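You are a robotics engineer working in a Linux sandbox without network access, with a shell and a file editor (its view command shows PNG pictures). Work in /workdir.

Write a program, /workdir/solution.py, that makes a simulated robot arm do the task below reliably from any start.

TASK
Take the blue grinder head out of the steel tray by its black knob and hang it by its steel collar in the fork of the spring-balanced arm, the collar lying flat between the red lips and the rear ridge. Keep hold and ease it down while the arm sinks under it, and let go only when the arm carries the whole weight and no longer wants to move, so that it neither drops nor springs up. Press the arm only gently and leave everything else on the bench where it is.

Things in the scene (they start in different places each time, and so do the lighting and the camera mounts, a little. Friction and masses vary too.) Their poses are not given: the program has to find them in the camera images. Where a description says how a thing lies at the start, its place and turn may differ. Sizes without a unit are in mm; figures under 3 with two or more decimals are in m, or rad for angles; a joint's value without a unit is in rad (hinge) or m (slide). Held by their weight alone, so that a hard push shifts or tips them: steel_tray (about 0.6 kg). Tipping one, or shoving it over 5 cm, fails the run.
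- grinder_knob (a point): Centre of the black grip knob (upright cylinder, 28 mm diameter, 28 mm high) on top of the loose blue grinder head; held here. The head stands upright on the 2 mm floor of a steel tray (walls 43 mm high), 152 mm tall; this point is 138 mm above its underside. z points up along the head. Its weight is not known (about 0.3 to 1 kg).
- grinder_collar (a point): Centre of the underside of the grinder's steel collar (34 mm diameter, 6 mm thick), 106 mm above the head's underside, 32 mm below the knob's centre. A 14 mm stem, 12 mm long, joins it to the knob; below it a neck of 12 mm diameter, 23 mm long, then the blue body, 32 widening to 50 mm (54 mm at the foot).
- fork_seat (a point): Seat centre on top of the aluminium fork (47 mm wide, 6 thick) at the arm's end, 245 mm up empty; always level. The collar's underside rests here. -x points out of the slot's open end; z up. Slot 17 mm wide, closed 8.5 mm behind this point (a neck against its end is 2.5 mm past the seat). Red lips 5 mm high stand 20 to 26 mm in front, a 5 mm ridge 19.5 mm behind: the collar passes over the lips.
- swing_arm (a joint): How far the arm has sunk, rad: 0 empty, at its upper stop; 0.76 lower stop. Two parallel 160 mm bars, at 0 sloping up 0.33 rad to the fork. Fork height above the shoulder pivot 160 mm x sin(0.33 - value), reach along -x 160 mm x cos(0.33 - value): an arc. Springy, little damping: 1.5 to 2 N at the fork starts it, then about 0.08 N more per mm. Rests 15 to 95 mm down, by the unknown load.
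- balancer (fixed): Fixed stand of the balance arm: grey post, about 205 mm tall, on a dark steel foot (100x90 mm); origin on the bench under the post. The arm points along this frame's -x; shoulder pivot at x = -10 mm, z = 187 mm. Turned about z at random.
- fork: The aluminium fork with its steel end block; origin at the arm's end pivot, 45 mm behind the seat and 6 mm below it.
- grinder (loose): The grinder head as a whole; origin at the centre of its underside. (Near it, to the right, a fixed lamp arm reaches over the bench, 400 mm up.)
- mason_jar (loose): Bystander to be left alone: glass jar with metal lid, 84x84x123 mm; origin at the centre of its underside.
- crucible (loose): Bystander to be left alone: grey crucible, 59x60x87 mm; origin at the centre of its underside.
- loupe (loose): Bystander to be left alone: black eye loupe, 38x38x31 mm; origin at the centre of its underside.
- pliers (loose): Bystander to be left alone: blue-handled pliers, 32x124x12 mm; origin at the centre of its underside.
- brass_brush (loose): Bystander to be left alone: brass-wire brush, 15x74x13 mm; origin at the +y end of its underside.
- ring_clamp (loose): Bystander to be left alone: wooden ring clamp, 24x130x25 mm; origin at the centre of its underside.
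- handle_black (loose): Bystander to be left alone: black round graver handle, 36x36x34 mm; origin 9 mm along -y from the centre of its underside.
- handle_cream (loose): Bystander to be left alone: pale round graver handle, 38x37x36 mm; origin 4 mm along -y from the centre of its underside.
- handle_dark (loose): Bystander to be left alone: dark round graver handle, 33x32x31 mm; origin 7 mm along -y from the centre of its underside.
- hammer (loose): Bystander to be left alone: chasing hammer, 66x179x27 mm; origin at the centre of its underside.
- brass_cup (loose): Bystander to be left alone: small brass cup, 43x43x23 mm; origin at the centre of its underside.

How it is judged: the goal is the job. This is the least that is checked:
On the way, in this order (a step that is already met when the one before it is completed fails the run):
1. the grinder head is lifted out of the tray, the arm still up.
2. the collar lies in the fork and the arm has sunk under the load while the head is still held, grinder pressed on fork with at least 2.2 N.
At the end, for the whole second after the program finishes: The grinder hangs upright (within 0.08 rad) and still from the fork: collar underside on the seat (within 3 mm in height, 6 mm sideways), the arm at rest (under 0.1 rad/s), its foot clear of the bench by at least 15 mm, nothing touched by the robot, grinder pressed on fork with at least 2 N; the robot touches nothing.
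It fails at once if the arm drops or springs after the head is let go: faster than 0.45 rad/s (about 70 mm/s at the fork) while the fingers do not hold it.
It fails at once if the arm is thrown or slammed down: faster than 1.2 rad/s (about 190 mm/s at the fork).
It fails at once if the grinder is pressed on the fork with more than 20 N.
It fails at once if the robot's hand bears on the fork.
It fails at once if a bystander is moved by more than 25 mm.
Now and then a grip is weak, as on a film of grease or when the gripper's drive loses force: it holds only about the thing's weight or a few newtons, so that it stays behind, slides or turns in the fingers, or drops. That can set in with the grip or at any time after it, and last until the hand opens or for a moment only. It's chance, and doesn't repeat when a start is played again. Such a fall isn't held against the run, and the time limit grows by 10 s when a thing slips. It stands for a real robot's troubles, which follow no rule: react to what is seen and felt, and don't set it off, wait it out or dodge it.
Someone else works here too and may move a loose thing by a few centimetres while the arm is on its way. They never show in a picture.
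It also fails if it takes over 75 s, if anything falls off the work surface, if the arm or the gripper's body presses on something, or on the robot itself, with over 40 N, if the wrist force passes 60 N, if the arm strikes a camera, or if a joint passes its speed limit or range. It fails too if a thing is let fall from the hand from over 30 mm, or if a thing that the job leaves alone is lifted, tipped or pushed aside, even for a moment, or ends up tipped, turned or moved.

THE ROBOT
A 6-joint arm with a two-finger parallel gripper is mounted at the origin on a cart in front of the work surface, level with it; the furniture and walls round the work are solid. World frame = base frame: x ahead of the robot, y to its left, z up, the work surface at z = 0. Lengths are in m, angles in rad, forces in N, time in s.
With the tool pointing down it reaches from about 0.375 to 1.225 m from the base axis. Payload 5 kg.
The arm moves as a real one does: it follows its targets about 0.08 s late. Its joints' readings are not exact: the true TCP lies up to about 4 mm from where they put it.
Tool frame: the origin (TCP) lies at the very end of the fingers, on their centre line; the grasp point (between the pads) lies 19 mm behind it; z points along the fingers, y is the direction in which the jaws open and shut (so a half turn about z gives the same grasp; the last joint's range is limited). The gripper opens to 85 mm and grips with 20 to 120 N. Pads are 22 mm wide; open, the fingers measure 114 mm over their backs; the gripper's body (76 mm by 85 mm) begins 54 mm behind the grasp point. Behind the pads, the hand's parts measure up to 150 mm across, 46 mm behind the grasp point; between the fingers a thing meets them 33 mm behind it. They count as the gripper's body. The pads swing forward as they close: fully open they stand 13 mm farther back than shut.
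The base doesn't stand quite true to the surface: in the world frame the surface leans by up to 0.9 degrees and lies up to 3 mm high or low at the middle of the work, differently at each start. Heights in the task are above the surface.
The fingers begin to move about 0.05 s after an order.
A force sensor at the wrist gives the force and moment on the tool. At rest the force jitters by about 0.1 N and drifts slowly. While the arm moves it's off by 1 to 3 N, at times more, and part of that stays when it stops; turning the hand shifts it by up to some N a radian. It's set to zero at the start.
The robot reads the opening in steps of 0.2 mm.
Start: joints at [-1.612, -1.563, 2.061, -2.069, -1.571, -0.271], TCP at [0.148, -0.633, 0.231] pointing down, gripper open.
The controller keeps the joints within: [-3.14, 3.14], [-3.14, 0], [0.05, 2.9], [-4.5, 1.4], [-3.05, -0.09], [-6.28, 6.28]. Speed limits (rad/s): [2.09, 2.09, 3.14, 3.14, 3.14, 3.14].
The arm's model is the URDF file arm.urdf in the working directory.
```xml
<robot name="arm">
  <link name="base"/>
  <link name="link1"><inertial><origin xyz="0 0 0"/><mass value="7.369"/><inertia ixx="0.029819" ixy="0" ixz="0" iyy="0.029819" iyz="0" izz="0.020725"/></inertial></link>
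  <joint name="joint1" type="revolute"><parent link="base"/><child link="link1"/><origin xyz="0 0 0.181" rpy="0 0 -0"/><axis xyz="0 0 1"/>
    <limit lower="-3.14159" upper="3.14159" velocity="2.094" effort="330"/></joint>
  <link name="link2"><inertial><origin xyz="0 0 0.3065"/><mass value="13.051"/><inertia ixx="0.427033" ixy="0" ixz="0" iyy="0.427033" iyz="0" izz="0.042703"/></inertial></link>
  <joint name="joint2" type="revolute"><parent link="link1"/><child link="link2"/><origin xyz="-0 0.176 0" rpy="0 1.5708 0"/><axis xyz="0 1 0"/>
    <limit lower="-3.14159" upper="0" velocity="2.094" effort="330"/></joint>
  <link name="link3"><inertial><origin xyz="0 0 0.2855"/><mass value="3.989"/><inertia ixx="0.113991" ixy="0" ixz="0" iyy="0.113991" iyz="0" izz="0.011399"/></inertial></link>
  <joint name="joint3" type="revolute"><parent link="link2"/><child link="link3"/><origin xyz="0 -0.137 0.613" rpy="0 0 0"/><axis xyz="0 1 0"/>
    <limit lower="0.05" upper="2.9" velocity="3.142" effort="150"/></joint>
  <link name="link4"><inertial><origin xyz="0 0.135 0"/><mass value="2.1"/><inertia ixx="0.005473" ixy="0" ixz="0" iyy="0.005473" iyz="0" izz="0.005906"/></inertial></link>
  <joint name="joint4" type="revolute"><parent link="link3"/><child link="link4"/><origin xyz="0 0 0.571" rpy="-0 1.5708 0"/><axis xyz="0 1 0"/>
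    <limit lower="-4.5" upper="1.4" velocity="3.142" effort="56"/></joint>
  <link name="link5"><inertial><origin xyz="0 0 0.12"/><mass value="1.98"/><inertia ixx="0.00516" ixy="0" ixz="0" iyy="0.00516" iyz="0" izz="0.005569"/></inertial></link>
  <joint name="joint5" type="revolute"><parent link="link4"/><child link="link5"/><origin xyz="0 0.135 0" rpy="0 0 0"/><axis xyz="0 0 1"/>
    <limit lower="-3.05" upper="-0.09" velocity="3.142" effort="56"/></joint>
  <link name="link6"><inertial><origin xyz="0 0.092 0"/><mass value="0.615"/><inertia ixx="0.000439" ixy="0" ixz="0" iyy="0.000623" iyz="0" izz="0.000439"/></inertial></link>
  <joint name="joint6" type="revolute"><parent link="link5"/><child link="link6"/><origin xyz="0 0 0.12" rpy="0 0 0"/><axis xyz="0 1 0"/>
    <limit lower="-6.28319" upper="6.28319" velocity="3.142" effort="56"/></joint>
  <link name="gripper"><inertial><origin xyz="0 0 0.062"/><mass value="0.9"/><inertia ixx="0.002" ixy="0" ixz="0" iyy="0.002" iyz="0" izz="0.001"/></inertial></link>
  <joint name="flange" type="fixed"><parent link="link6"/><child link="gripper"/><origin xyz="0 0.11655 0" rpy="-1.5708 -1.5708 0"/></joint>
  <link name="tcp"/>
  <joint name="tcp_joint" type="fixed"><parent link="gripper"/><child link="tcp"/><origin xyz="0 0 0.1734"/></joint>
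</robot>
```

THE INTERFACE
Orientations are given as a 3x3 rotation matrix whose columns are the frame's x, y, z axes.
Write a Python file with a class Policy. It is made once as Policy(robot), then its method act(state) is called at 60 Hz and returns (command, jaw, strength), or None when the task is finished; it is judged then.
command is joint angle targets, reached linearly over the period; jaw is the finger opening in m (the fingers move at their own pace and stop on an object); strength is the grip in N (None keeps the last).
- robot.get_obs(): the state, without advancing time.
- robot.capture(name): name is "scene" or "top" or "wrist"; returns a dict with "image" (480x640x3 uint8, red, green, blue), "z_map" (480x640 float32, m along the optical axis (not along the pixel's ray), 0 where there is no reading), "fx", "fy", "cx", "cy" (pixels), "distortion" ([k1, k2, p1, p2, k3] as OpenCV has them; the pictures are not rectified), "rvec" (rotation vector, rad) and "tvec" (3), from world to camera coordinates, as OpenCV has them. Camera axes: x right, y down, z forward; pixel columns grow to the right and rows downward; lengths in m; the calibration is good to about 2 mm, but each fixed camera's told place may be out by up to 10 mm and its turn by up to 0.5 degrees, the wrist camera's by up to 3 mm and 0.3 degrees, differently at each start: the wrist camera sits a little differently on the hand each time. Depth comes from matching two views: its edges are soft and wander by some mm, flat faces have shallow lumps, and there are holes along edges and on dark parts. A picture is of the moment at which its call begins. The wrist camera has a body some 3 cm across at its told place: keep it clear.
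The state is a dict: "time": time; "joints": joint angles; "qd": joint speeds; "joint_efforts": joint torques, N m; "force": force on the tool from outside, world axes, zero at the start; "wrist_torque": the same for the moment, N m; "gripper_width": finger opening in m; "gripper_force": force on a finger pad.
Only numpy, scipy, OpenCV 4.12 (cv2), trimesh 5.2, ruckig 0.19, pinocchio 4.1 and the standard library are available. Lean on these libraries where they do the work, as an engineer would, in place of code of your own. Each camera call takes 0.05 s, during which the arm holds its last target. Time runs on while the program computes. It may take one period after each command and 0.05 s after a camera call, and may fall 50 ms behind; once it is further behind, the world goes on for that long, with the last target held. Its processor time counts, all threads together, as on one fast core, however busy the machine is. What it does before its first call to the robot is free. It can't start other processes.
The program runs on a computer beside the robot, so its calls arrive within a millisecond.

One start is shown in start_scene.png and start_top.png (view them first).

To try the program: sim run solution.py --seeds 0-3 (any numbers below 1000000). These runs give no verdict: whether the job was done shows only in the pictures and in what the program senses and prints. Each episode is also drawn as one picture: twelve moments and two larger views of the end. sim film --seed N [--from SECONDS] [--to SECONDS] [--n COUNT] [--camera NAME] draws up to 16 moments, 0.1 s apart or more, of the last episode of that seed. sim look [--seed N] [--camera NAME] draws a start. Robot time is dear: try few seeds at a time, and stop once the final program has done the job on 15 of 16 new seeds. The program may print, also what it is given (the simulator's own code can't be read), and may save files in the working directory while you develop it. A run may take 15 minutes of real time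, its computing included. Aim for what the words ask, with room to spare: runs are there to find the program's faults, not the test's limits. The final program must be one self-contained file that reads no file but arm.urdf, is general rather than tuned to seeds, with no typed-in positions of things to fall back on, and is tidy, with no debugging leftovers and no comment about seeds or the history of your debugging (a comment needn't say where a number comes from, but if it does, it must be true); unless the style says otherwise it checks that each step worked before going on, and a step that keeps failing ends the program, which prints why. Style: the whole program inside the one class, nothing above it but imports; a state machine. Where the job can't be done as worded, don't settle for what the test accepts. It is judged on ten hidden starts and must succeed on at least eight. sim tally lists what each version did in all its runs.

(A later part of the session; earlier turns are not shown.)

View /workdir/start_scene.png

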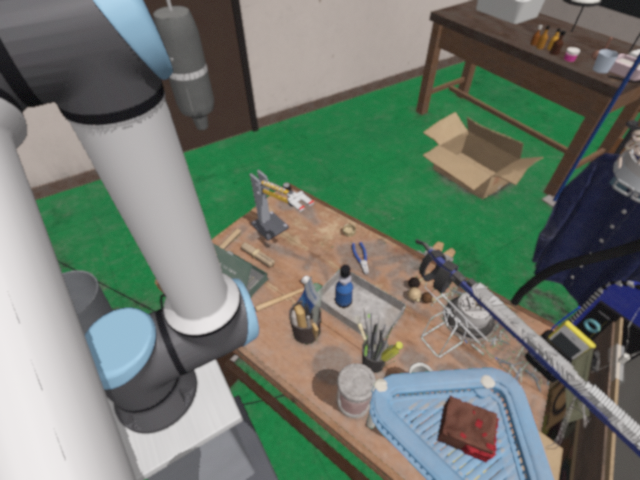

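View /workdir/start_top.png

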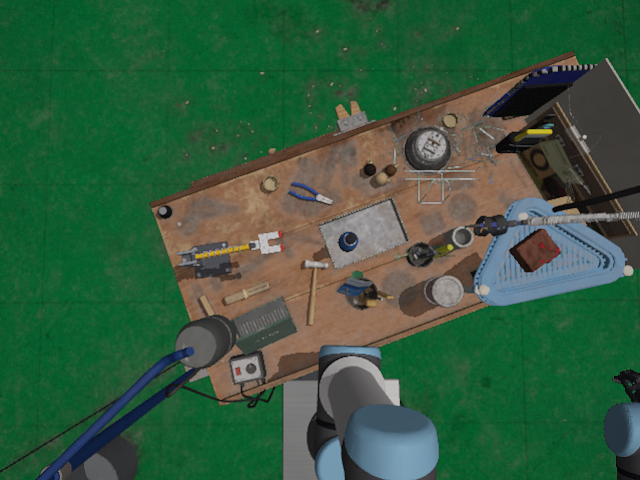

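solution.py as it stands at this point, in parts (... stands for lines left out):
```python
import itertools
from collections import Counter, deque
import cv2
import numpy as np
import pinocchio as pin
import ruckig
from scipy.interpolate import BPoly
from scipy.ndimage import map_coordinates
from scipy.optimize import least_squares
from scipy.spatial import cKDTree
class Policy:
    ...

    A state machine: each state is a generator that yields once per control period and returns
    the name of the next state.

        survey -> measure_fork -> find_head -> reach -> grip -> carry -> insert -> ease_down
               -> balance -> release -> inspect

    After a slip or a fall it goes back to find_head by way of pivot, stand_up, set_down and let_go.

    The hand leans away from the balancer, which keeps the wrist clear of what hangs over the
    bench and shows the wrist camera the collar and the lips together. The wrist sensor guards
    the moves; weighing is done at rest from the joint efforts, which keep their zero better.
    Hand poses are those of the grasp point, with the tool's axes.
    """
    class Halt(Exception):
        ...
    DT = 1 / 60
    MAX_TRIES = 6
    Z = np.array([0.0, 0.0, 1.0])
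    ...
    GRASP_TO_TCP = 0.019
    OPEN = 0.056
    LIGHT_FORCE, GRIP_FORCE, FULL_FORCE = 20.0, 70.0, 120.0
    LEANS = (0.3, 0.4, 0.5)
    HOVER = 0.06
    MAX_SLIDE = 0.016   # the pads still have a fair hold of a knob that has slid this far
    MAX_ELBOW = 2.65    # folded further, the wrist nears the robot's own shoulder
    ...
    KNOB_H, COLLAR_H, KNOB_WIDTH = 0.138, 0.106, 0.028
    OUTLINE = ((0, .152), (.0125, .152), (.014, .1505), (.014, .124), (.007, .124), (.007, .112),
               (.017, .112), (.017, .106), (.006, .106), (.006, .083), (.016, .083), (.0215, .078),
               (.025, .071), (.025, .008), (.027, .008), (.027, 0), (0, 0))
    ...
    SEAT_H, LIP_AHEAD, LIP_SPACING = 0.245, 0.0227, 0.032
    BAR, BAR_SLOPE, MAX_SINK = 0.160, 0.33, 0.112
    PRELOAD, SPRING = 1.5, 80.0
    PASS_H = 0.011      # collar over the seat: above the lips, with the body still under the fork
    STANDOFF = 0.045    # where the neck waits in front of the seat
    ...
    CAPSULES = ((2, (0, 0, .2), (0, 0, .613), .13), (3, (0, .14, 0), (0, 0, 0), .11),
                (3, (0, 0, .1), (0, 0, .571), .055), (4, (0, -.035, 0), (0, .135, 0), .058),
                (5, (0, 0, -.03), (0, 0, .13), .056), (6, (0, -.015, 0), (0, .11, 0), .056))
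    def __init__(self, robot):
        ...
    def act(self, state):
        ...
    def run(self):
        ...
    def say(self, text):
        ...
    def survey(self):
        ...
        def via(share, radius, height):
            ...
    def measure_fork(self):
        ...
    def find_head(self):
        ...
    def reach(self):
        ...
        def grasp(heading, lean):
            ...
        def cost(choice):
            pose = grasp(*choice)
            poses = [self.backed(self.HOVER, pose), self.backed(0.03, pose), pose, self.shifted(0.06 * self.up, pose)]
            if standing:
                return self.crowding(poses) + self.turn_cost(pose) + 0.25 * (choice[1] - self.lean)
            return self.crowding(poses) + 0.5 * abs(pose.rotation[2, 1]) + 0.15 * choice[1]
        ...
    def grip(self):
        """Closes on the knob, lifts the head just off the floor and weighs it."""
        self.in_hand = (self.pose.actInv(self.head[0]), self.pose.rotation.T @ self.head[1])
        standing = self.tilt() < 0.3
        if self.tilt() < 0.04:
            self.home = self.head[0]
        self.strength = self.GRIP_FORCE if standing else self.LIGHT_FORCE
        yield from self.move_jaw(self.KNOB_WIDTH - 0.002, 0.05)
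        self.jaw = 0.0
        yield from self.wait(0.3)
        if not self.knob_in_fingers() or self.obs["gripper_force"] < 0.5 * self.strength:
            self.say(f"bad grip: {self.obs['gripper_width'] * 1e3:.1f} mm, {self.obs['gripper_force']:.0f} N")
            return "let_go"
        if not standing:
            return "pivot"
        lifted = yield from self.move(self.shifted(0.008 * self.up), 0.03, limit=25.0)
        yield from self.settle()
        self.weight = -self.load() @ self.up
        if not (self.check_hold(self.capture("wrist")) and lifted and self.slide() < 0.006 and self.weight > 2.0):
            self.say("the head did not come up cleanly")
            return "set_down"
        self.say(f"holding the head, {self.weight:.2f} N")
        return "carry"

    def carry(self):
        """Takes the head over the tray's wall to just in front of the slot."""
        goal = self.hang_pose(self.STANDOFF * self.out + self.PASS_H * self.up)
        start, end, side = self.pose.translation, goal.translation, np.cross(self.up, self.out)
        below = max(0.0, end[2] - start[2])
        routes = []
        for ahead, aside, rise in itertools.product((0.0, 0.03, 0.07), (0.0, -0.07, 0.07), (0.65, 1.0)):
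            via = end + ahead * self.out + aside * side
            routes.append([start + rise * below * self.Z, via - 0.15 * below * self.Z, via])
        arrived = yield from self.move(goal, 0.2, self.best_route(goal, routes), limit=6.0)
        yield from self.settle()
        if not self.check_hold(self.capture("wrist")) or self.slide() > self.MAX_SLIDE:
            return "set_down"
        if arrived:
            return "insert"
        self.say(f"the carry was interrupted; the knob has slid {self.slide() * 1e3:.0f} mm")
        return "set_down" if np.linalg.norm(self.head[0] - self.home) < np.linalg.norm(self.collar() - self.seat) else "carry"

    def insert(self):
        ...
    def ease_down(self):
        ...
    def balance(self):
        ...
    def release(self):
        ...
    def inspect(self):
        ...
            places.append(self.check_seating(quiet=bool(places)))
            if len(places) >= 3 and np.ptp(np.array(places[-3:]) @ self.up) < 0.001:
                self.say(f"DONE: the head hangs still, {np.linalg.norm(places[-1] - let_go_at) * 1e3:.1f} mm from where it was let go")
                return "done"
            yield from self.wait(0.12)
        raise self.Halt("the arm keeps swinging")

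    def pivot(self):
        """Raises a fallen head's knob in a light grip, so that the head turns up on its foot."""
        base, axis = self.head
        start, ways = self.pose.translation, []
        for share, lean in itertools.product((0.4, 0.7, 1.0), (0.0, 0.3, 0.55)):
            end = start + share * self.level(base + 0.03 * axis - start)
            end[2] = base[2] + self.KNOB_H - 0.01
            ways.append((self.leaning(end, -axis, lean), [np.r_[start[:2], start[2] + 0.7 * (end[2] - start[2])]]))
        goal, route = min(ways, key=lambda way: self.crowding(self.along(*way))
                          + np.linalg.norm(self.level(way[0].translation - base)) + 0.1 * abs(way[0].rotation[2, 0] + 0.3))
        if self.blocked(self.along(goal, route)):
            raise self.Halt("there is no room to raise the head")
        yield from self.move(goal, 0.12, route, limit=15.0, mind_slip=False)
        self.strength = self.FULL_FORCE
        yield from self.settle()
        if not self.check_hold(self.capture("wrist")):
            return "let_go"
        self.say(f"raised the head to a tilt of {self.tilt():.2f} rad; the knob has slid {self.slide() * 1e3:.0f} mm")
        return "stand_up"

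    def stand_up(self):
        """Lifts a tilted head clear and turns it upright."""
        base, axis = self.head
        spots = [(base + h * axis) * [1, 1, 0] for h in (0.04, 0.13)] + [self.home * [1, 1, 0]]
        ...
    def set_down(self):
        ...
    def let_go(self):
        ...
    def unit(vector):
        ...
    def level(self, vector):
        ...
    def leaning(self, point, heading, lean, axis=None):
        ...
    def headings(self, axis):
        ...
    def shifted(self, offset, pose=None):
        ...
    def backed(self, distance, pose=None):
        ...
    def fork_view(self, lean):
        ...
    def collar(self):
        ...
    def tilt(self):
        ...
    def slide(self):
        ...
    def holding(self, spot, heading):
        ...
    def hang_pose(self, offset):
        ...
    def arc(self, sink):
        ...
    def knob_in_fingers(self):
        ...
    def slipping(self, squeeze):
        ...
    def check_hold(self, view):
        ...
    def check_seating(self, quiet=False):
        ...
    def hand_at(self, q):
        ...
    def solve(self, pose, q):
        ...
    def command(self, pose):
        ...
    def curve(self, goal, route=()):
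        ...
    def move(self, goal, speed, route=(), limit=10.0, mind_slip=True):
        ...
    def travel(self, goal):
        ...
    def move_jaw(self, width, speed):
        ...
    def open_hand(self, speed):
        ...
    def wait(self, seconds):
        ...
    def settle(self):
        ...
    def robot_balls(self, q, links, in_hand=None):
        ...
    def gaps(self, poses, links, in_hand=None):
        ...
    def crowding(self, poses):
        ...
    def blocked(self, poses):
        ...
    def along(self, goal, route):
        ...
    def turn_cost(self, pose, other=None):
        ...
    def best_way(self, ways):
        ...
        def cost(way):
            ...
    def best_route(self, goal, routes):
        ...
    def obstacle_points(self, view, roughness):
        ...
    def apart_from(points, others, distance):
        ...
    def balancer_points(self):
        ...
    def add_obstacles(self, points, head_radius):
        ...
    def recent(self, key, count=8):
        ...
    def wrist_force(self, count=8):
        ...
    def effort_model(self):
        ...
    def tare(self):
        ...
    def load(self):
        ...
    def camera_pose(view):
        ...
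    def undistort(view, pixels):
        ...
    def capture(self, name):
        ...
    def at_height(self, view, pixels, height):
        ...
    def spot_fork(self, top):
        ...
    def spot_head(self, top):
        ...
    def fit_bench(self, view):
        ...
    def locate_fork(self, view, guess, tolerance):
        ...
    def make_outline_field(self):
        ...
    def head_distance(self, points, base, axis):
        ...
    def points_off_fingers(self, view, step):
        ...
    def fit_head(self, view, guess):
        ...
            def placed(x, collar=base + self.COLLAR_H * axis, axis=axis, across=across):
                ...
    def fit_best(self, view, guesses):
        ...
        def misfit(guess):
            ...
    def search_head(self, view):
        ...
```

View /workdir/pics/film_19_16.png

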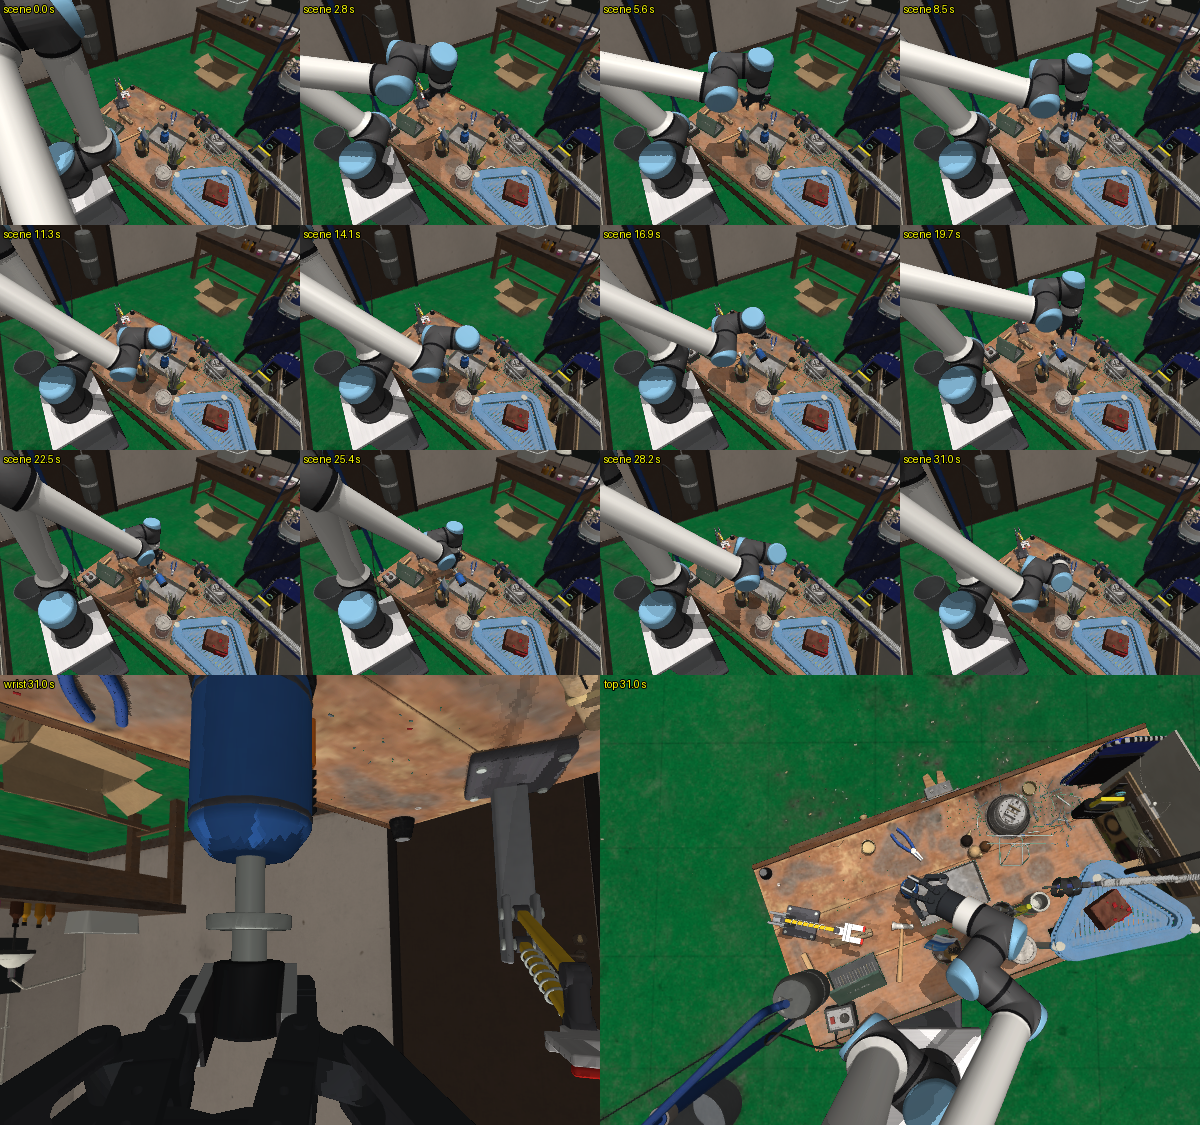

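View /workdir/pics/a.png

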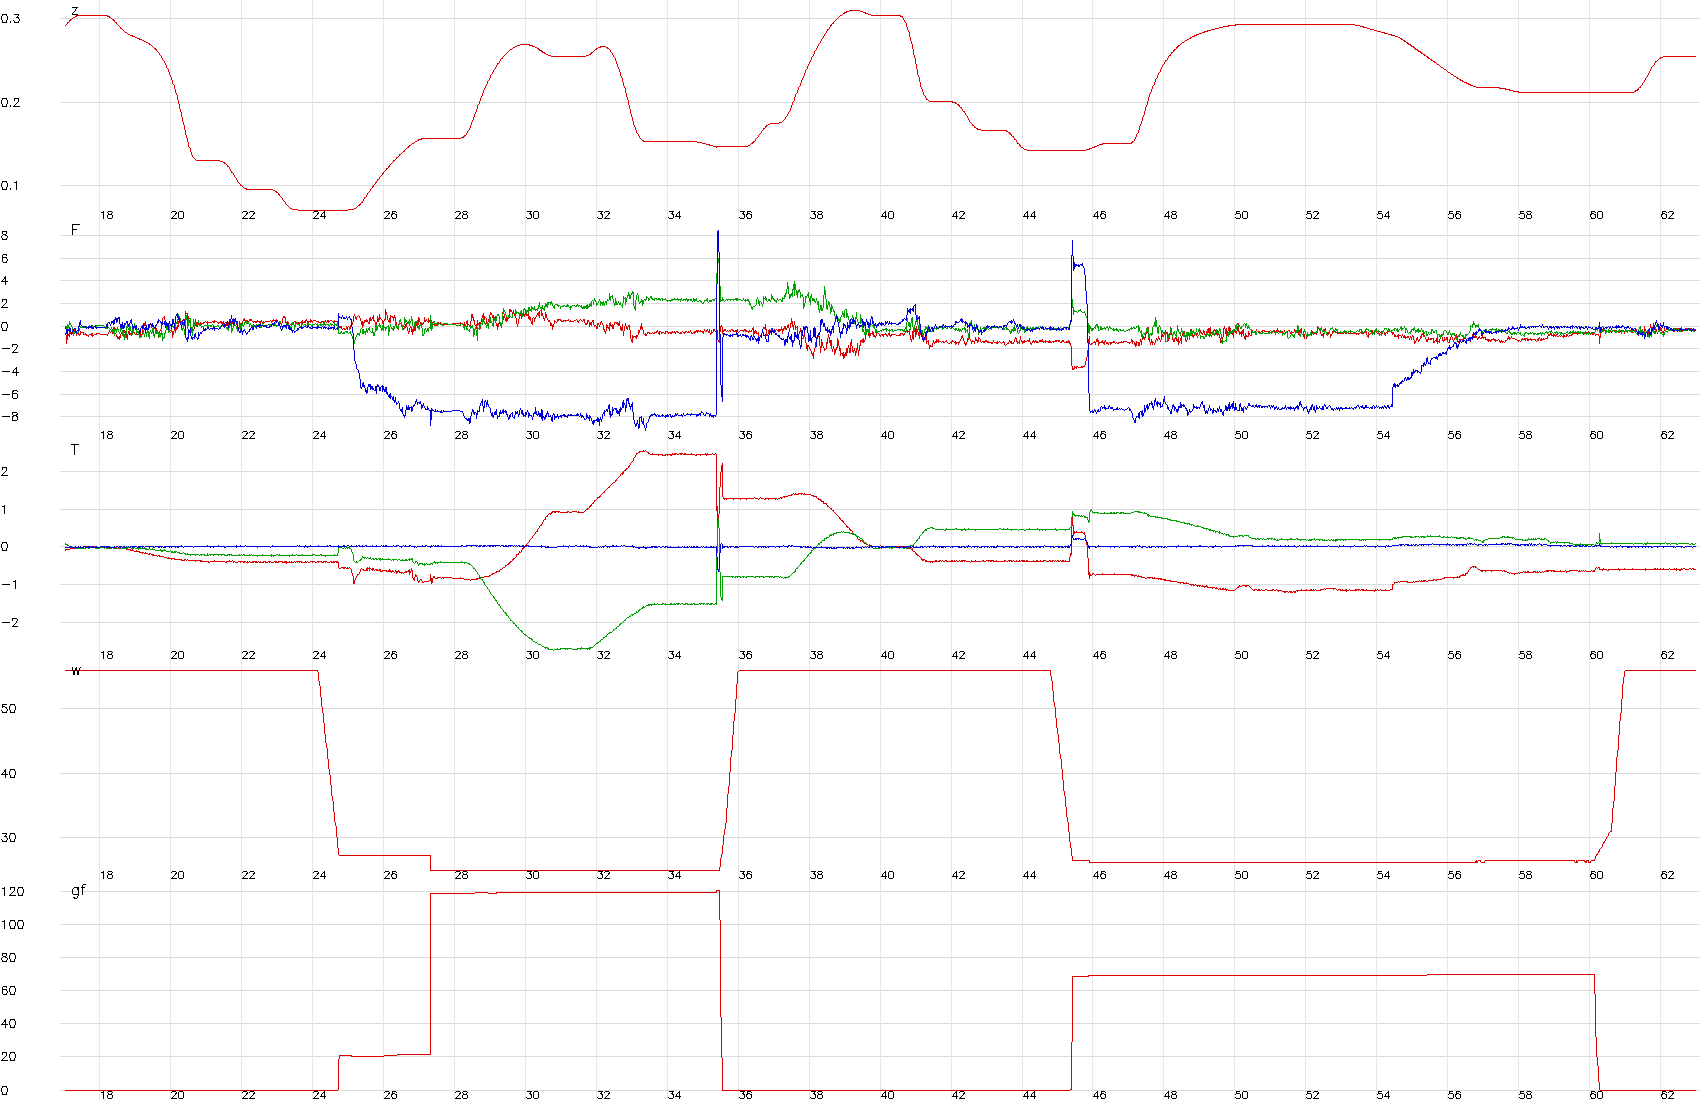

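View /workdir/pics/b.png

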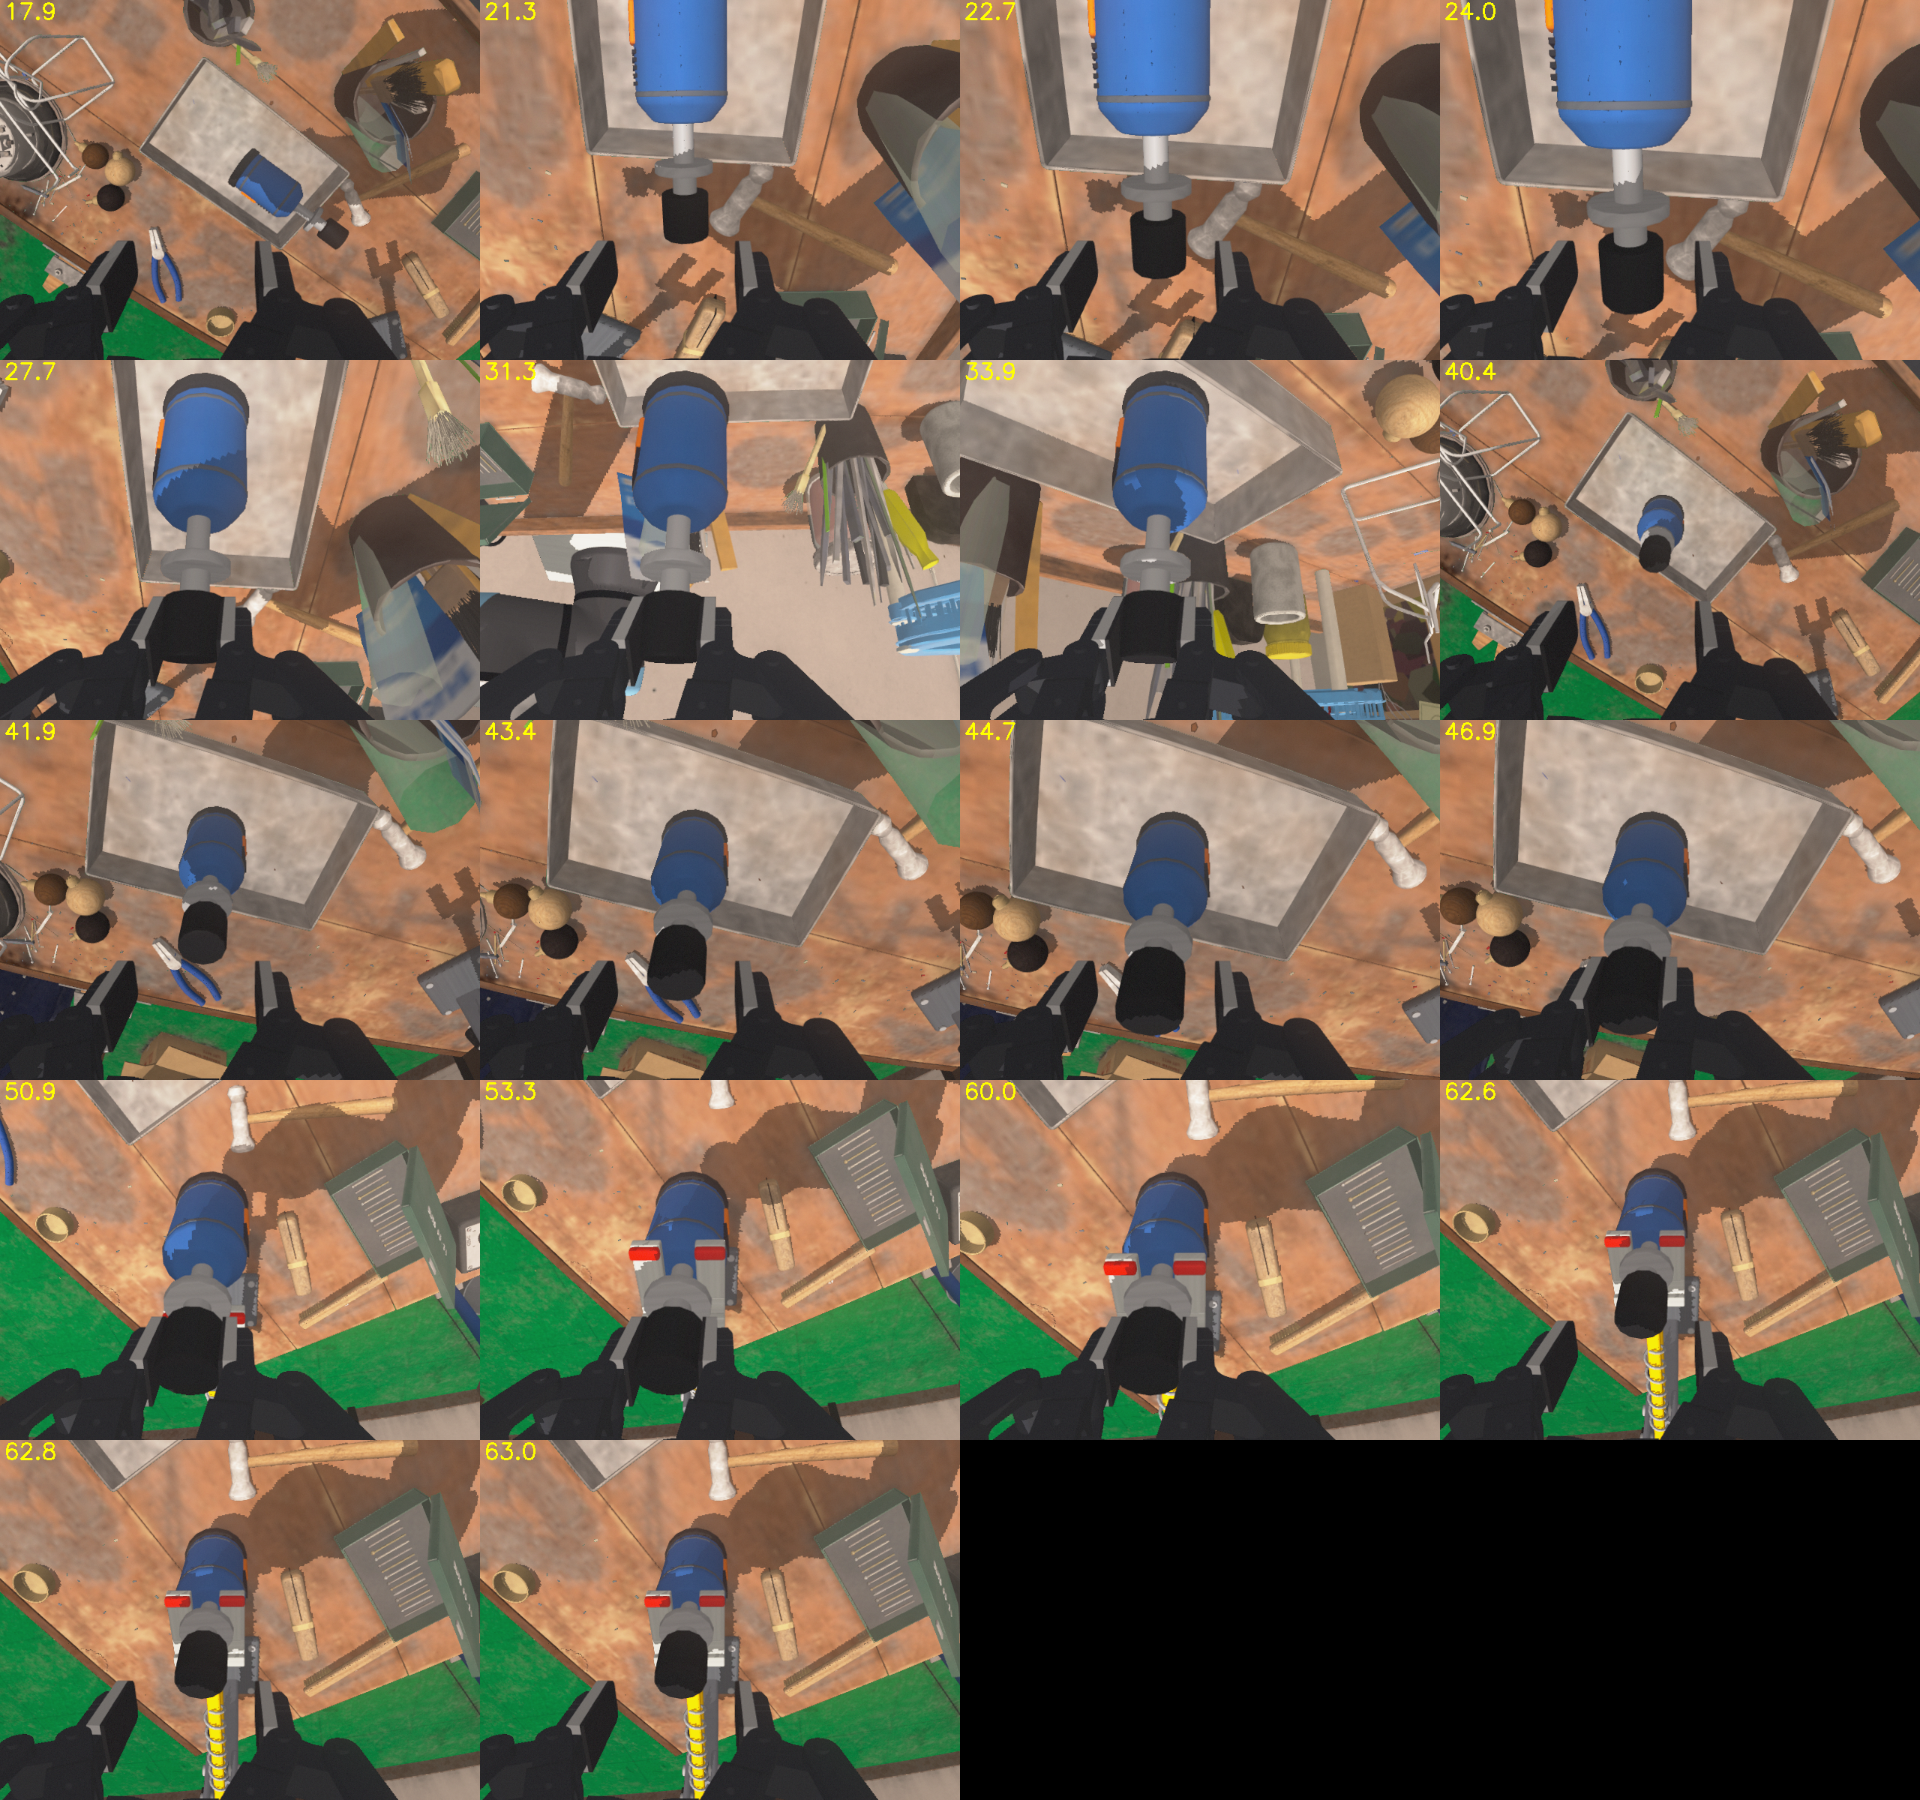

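```bash
cd /workdir; cat > edit5.py <<'E'
exec(open('edit.py').read().split("rep('''")[0])
rep("0.5 * abs(pose.rotation[2, 1]) + 0.15 * choice[1]","0.5 * abs(pose.rotation[2, 1]) + 0.1 * abs(choice[1] - 1.2)")
between("    def pivot(self)","        yield from self.move(goal, 0.12",'''    def pivot(self):
        """Raises a fallen head's knob in a light grip, so that the head turns up on its foot.

        Friction stops it short of plumb; the hand leans the same way to allow for that.
        """
        base, axis = self.head
        start, ways = self.pose.translation, []
        for share, lean in itertools.product((0.3, 0.55, 0.8), (-0.22, 0.0, 0.25)):
            end = start + share * self.level(base - start)
            end[2] = base[2] + self.KNOB_H - 0.01
            goal, route = self.leaning(end, -axis, lean), [np.r_[start[:2], start[2] + 0.7 * (end[2] - start[2])]]
            poses = self.along(goal, route)
            if not self.blocked(poses):
                room = np.exp(-self.gaps(poses, self.arm_balls) / 0.012).mean()
                ways.append((room + lean - 0.3 * share, goal, route))
        if not ways:
            raise self.Halt("there is no room to raise the head")
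        _, goal, route = min(ways, key=lambda way: way[0])
''')
rep('''        self.check_hold(self.capture("wrist"))
        return "set_down"
''','''        self.weight = -self.load() @ self.up
        if not self.check_hold(self.capture("wrist")):
            return "let_go"
        lean = np.arctan2(-self.in_hand[1][0], -self.in_hand[1][2])
        fit_to_hang = 0.1 < lean < 0.65 and self.slide() < 0.008 and self.tilt() < 0.05 and self.weight > 2.0
        self.say(f"the head is upright again, the hand leaning {lean:.2f} rad")
        return "carry" if fit_to_hang else "set_down"
''')
rep('''    After a slip or a fall it goes back to find_head by way of pivot, stand_up, set_down and let_go.''','''    A head that has slipped goes back to find_head by way of set_down and let_go; one that has
    fallen over is raised by pivot and stand_up.''')
open('solution.py','w').write(s)
E
python3 edit5.py; cat solution.py devtail.py tiptail.py > tip.py; sim run tip.py --seeds 2,16
```

```text
seed 2: ran (64.11 s, 1.48 s of it while the program computed)
  peaks (forces smoothed over 0.04 s; joint_speed as a share of its limit): {'wrist_N': 7.75, 'joint_speed': 0.44}
  printed:
    id 93314
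      4.0 s  fork seat at [0.489  0.1634 0.2459]
      6.7 s  head at [ 5.571e-01 -3.200e-02  4.000e-04], tilted 0.01 rad
     15.5 s  tipped
     16.9 s  head at [ 0.5716 -0.0493  0.0256], tilted 1.39 rad
     20.9 s  the head has moved
     29.8 s  raised the head to a tilt of 0.58 rad; the knob has slid 8 mm
     32.8 s  the head is upright again, the hand leaning 0.37 rad
     41.8 s  head at [ 5.598e-01 -2.820e-02  3.000e-04], tilted 0.01 rad
     48.3 s  holding the head, 6.36 N
     59.8 s  balanced, 0.01 N left on the hand
     59.8 s  collar 0.3 mm beside and -0.4 mm above the seat, tilt 0.003 rad, fork 59.7 mm down
     62.4 s  collar 0.3 mm beside and -0.2 mm above the seat, tilt 0.004 rad, fork 60.3 mm down
     62.8 s  DONE: the head hangs still, 0.4 mm from where it was let go
seed 16: ran (63.57 s, 1.63 s of it while the program computed)
  peaks (forces smoothed over 0.04 s; joint_speed as a share of its limit): {'wrist_N': 5.06, 'joint_speed': 0.4}
  printed:
    id 74386
      4.0 s  fork seat at [0.4291 0.199  0.2499]
      8.1 s  head at [ 0.5447 -0.0485  0.0093], tilted 0.02 rad
     16.8 s  tipped
     19.1 s  head at [ 0.5536 -0.0347  0.0351], tilted 1.36 rad
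     27.7 s  raised the head to a tilt of 1.14 rad; the knob has slid 2 mm
     32.1 s  the head is upright again, the hand leaning 0.93 rad
     41.9 s  head at [ 0.5386 -0.0563  0.0093], tilted 0.01 rad
     48.6 s  holding the head, 4.05 N
     59.1 s  balanced, 0.01 N left on the hand
     59.1 s  collar 0.2 mm beside and 0.1 mm above the seat, tilt 0.004 rad, fork 29.9 mm down
     61.8 s  collar 0.4 mm beside and -0.4 mm above the seat, tilt 0.004 rad, fork 29.8 mm down
     62.1 s  DONE: the head hangs still, 0.5 mm from where it was let go
seed 2 drawn, picture: /workdir/pics/film_21_2.png
seed 16 drawn, picture: /workdir/pics/film_21_16.png
2 run
```

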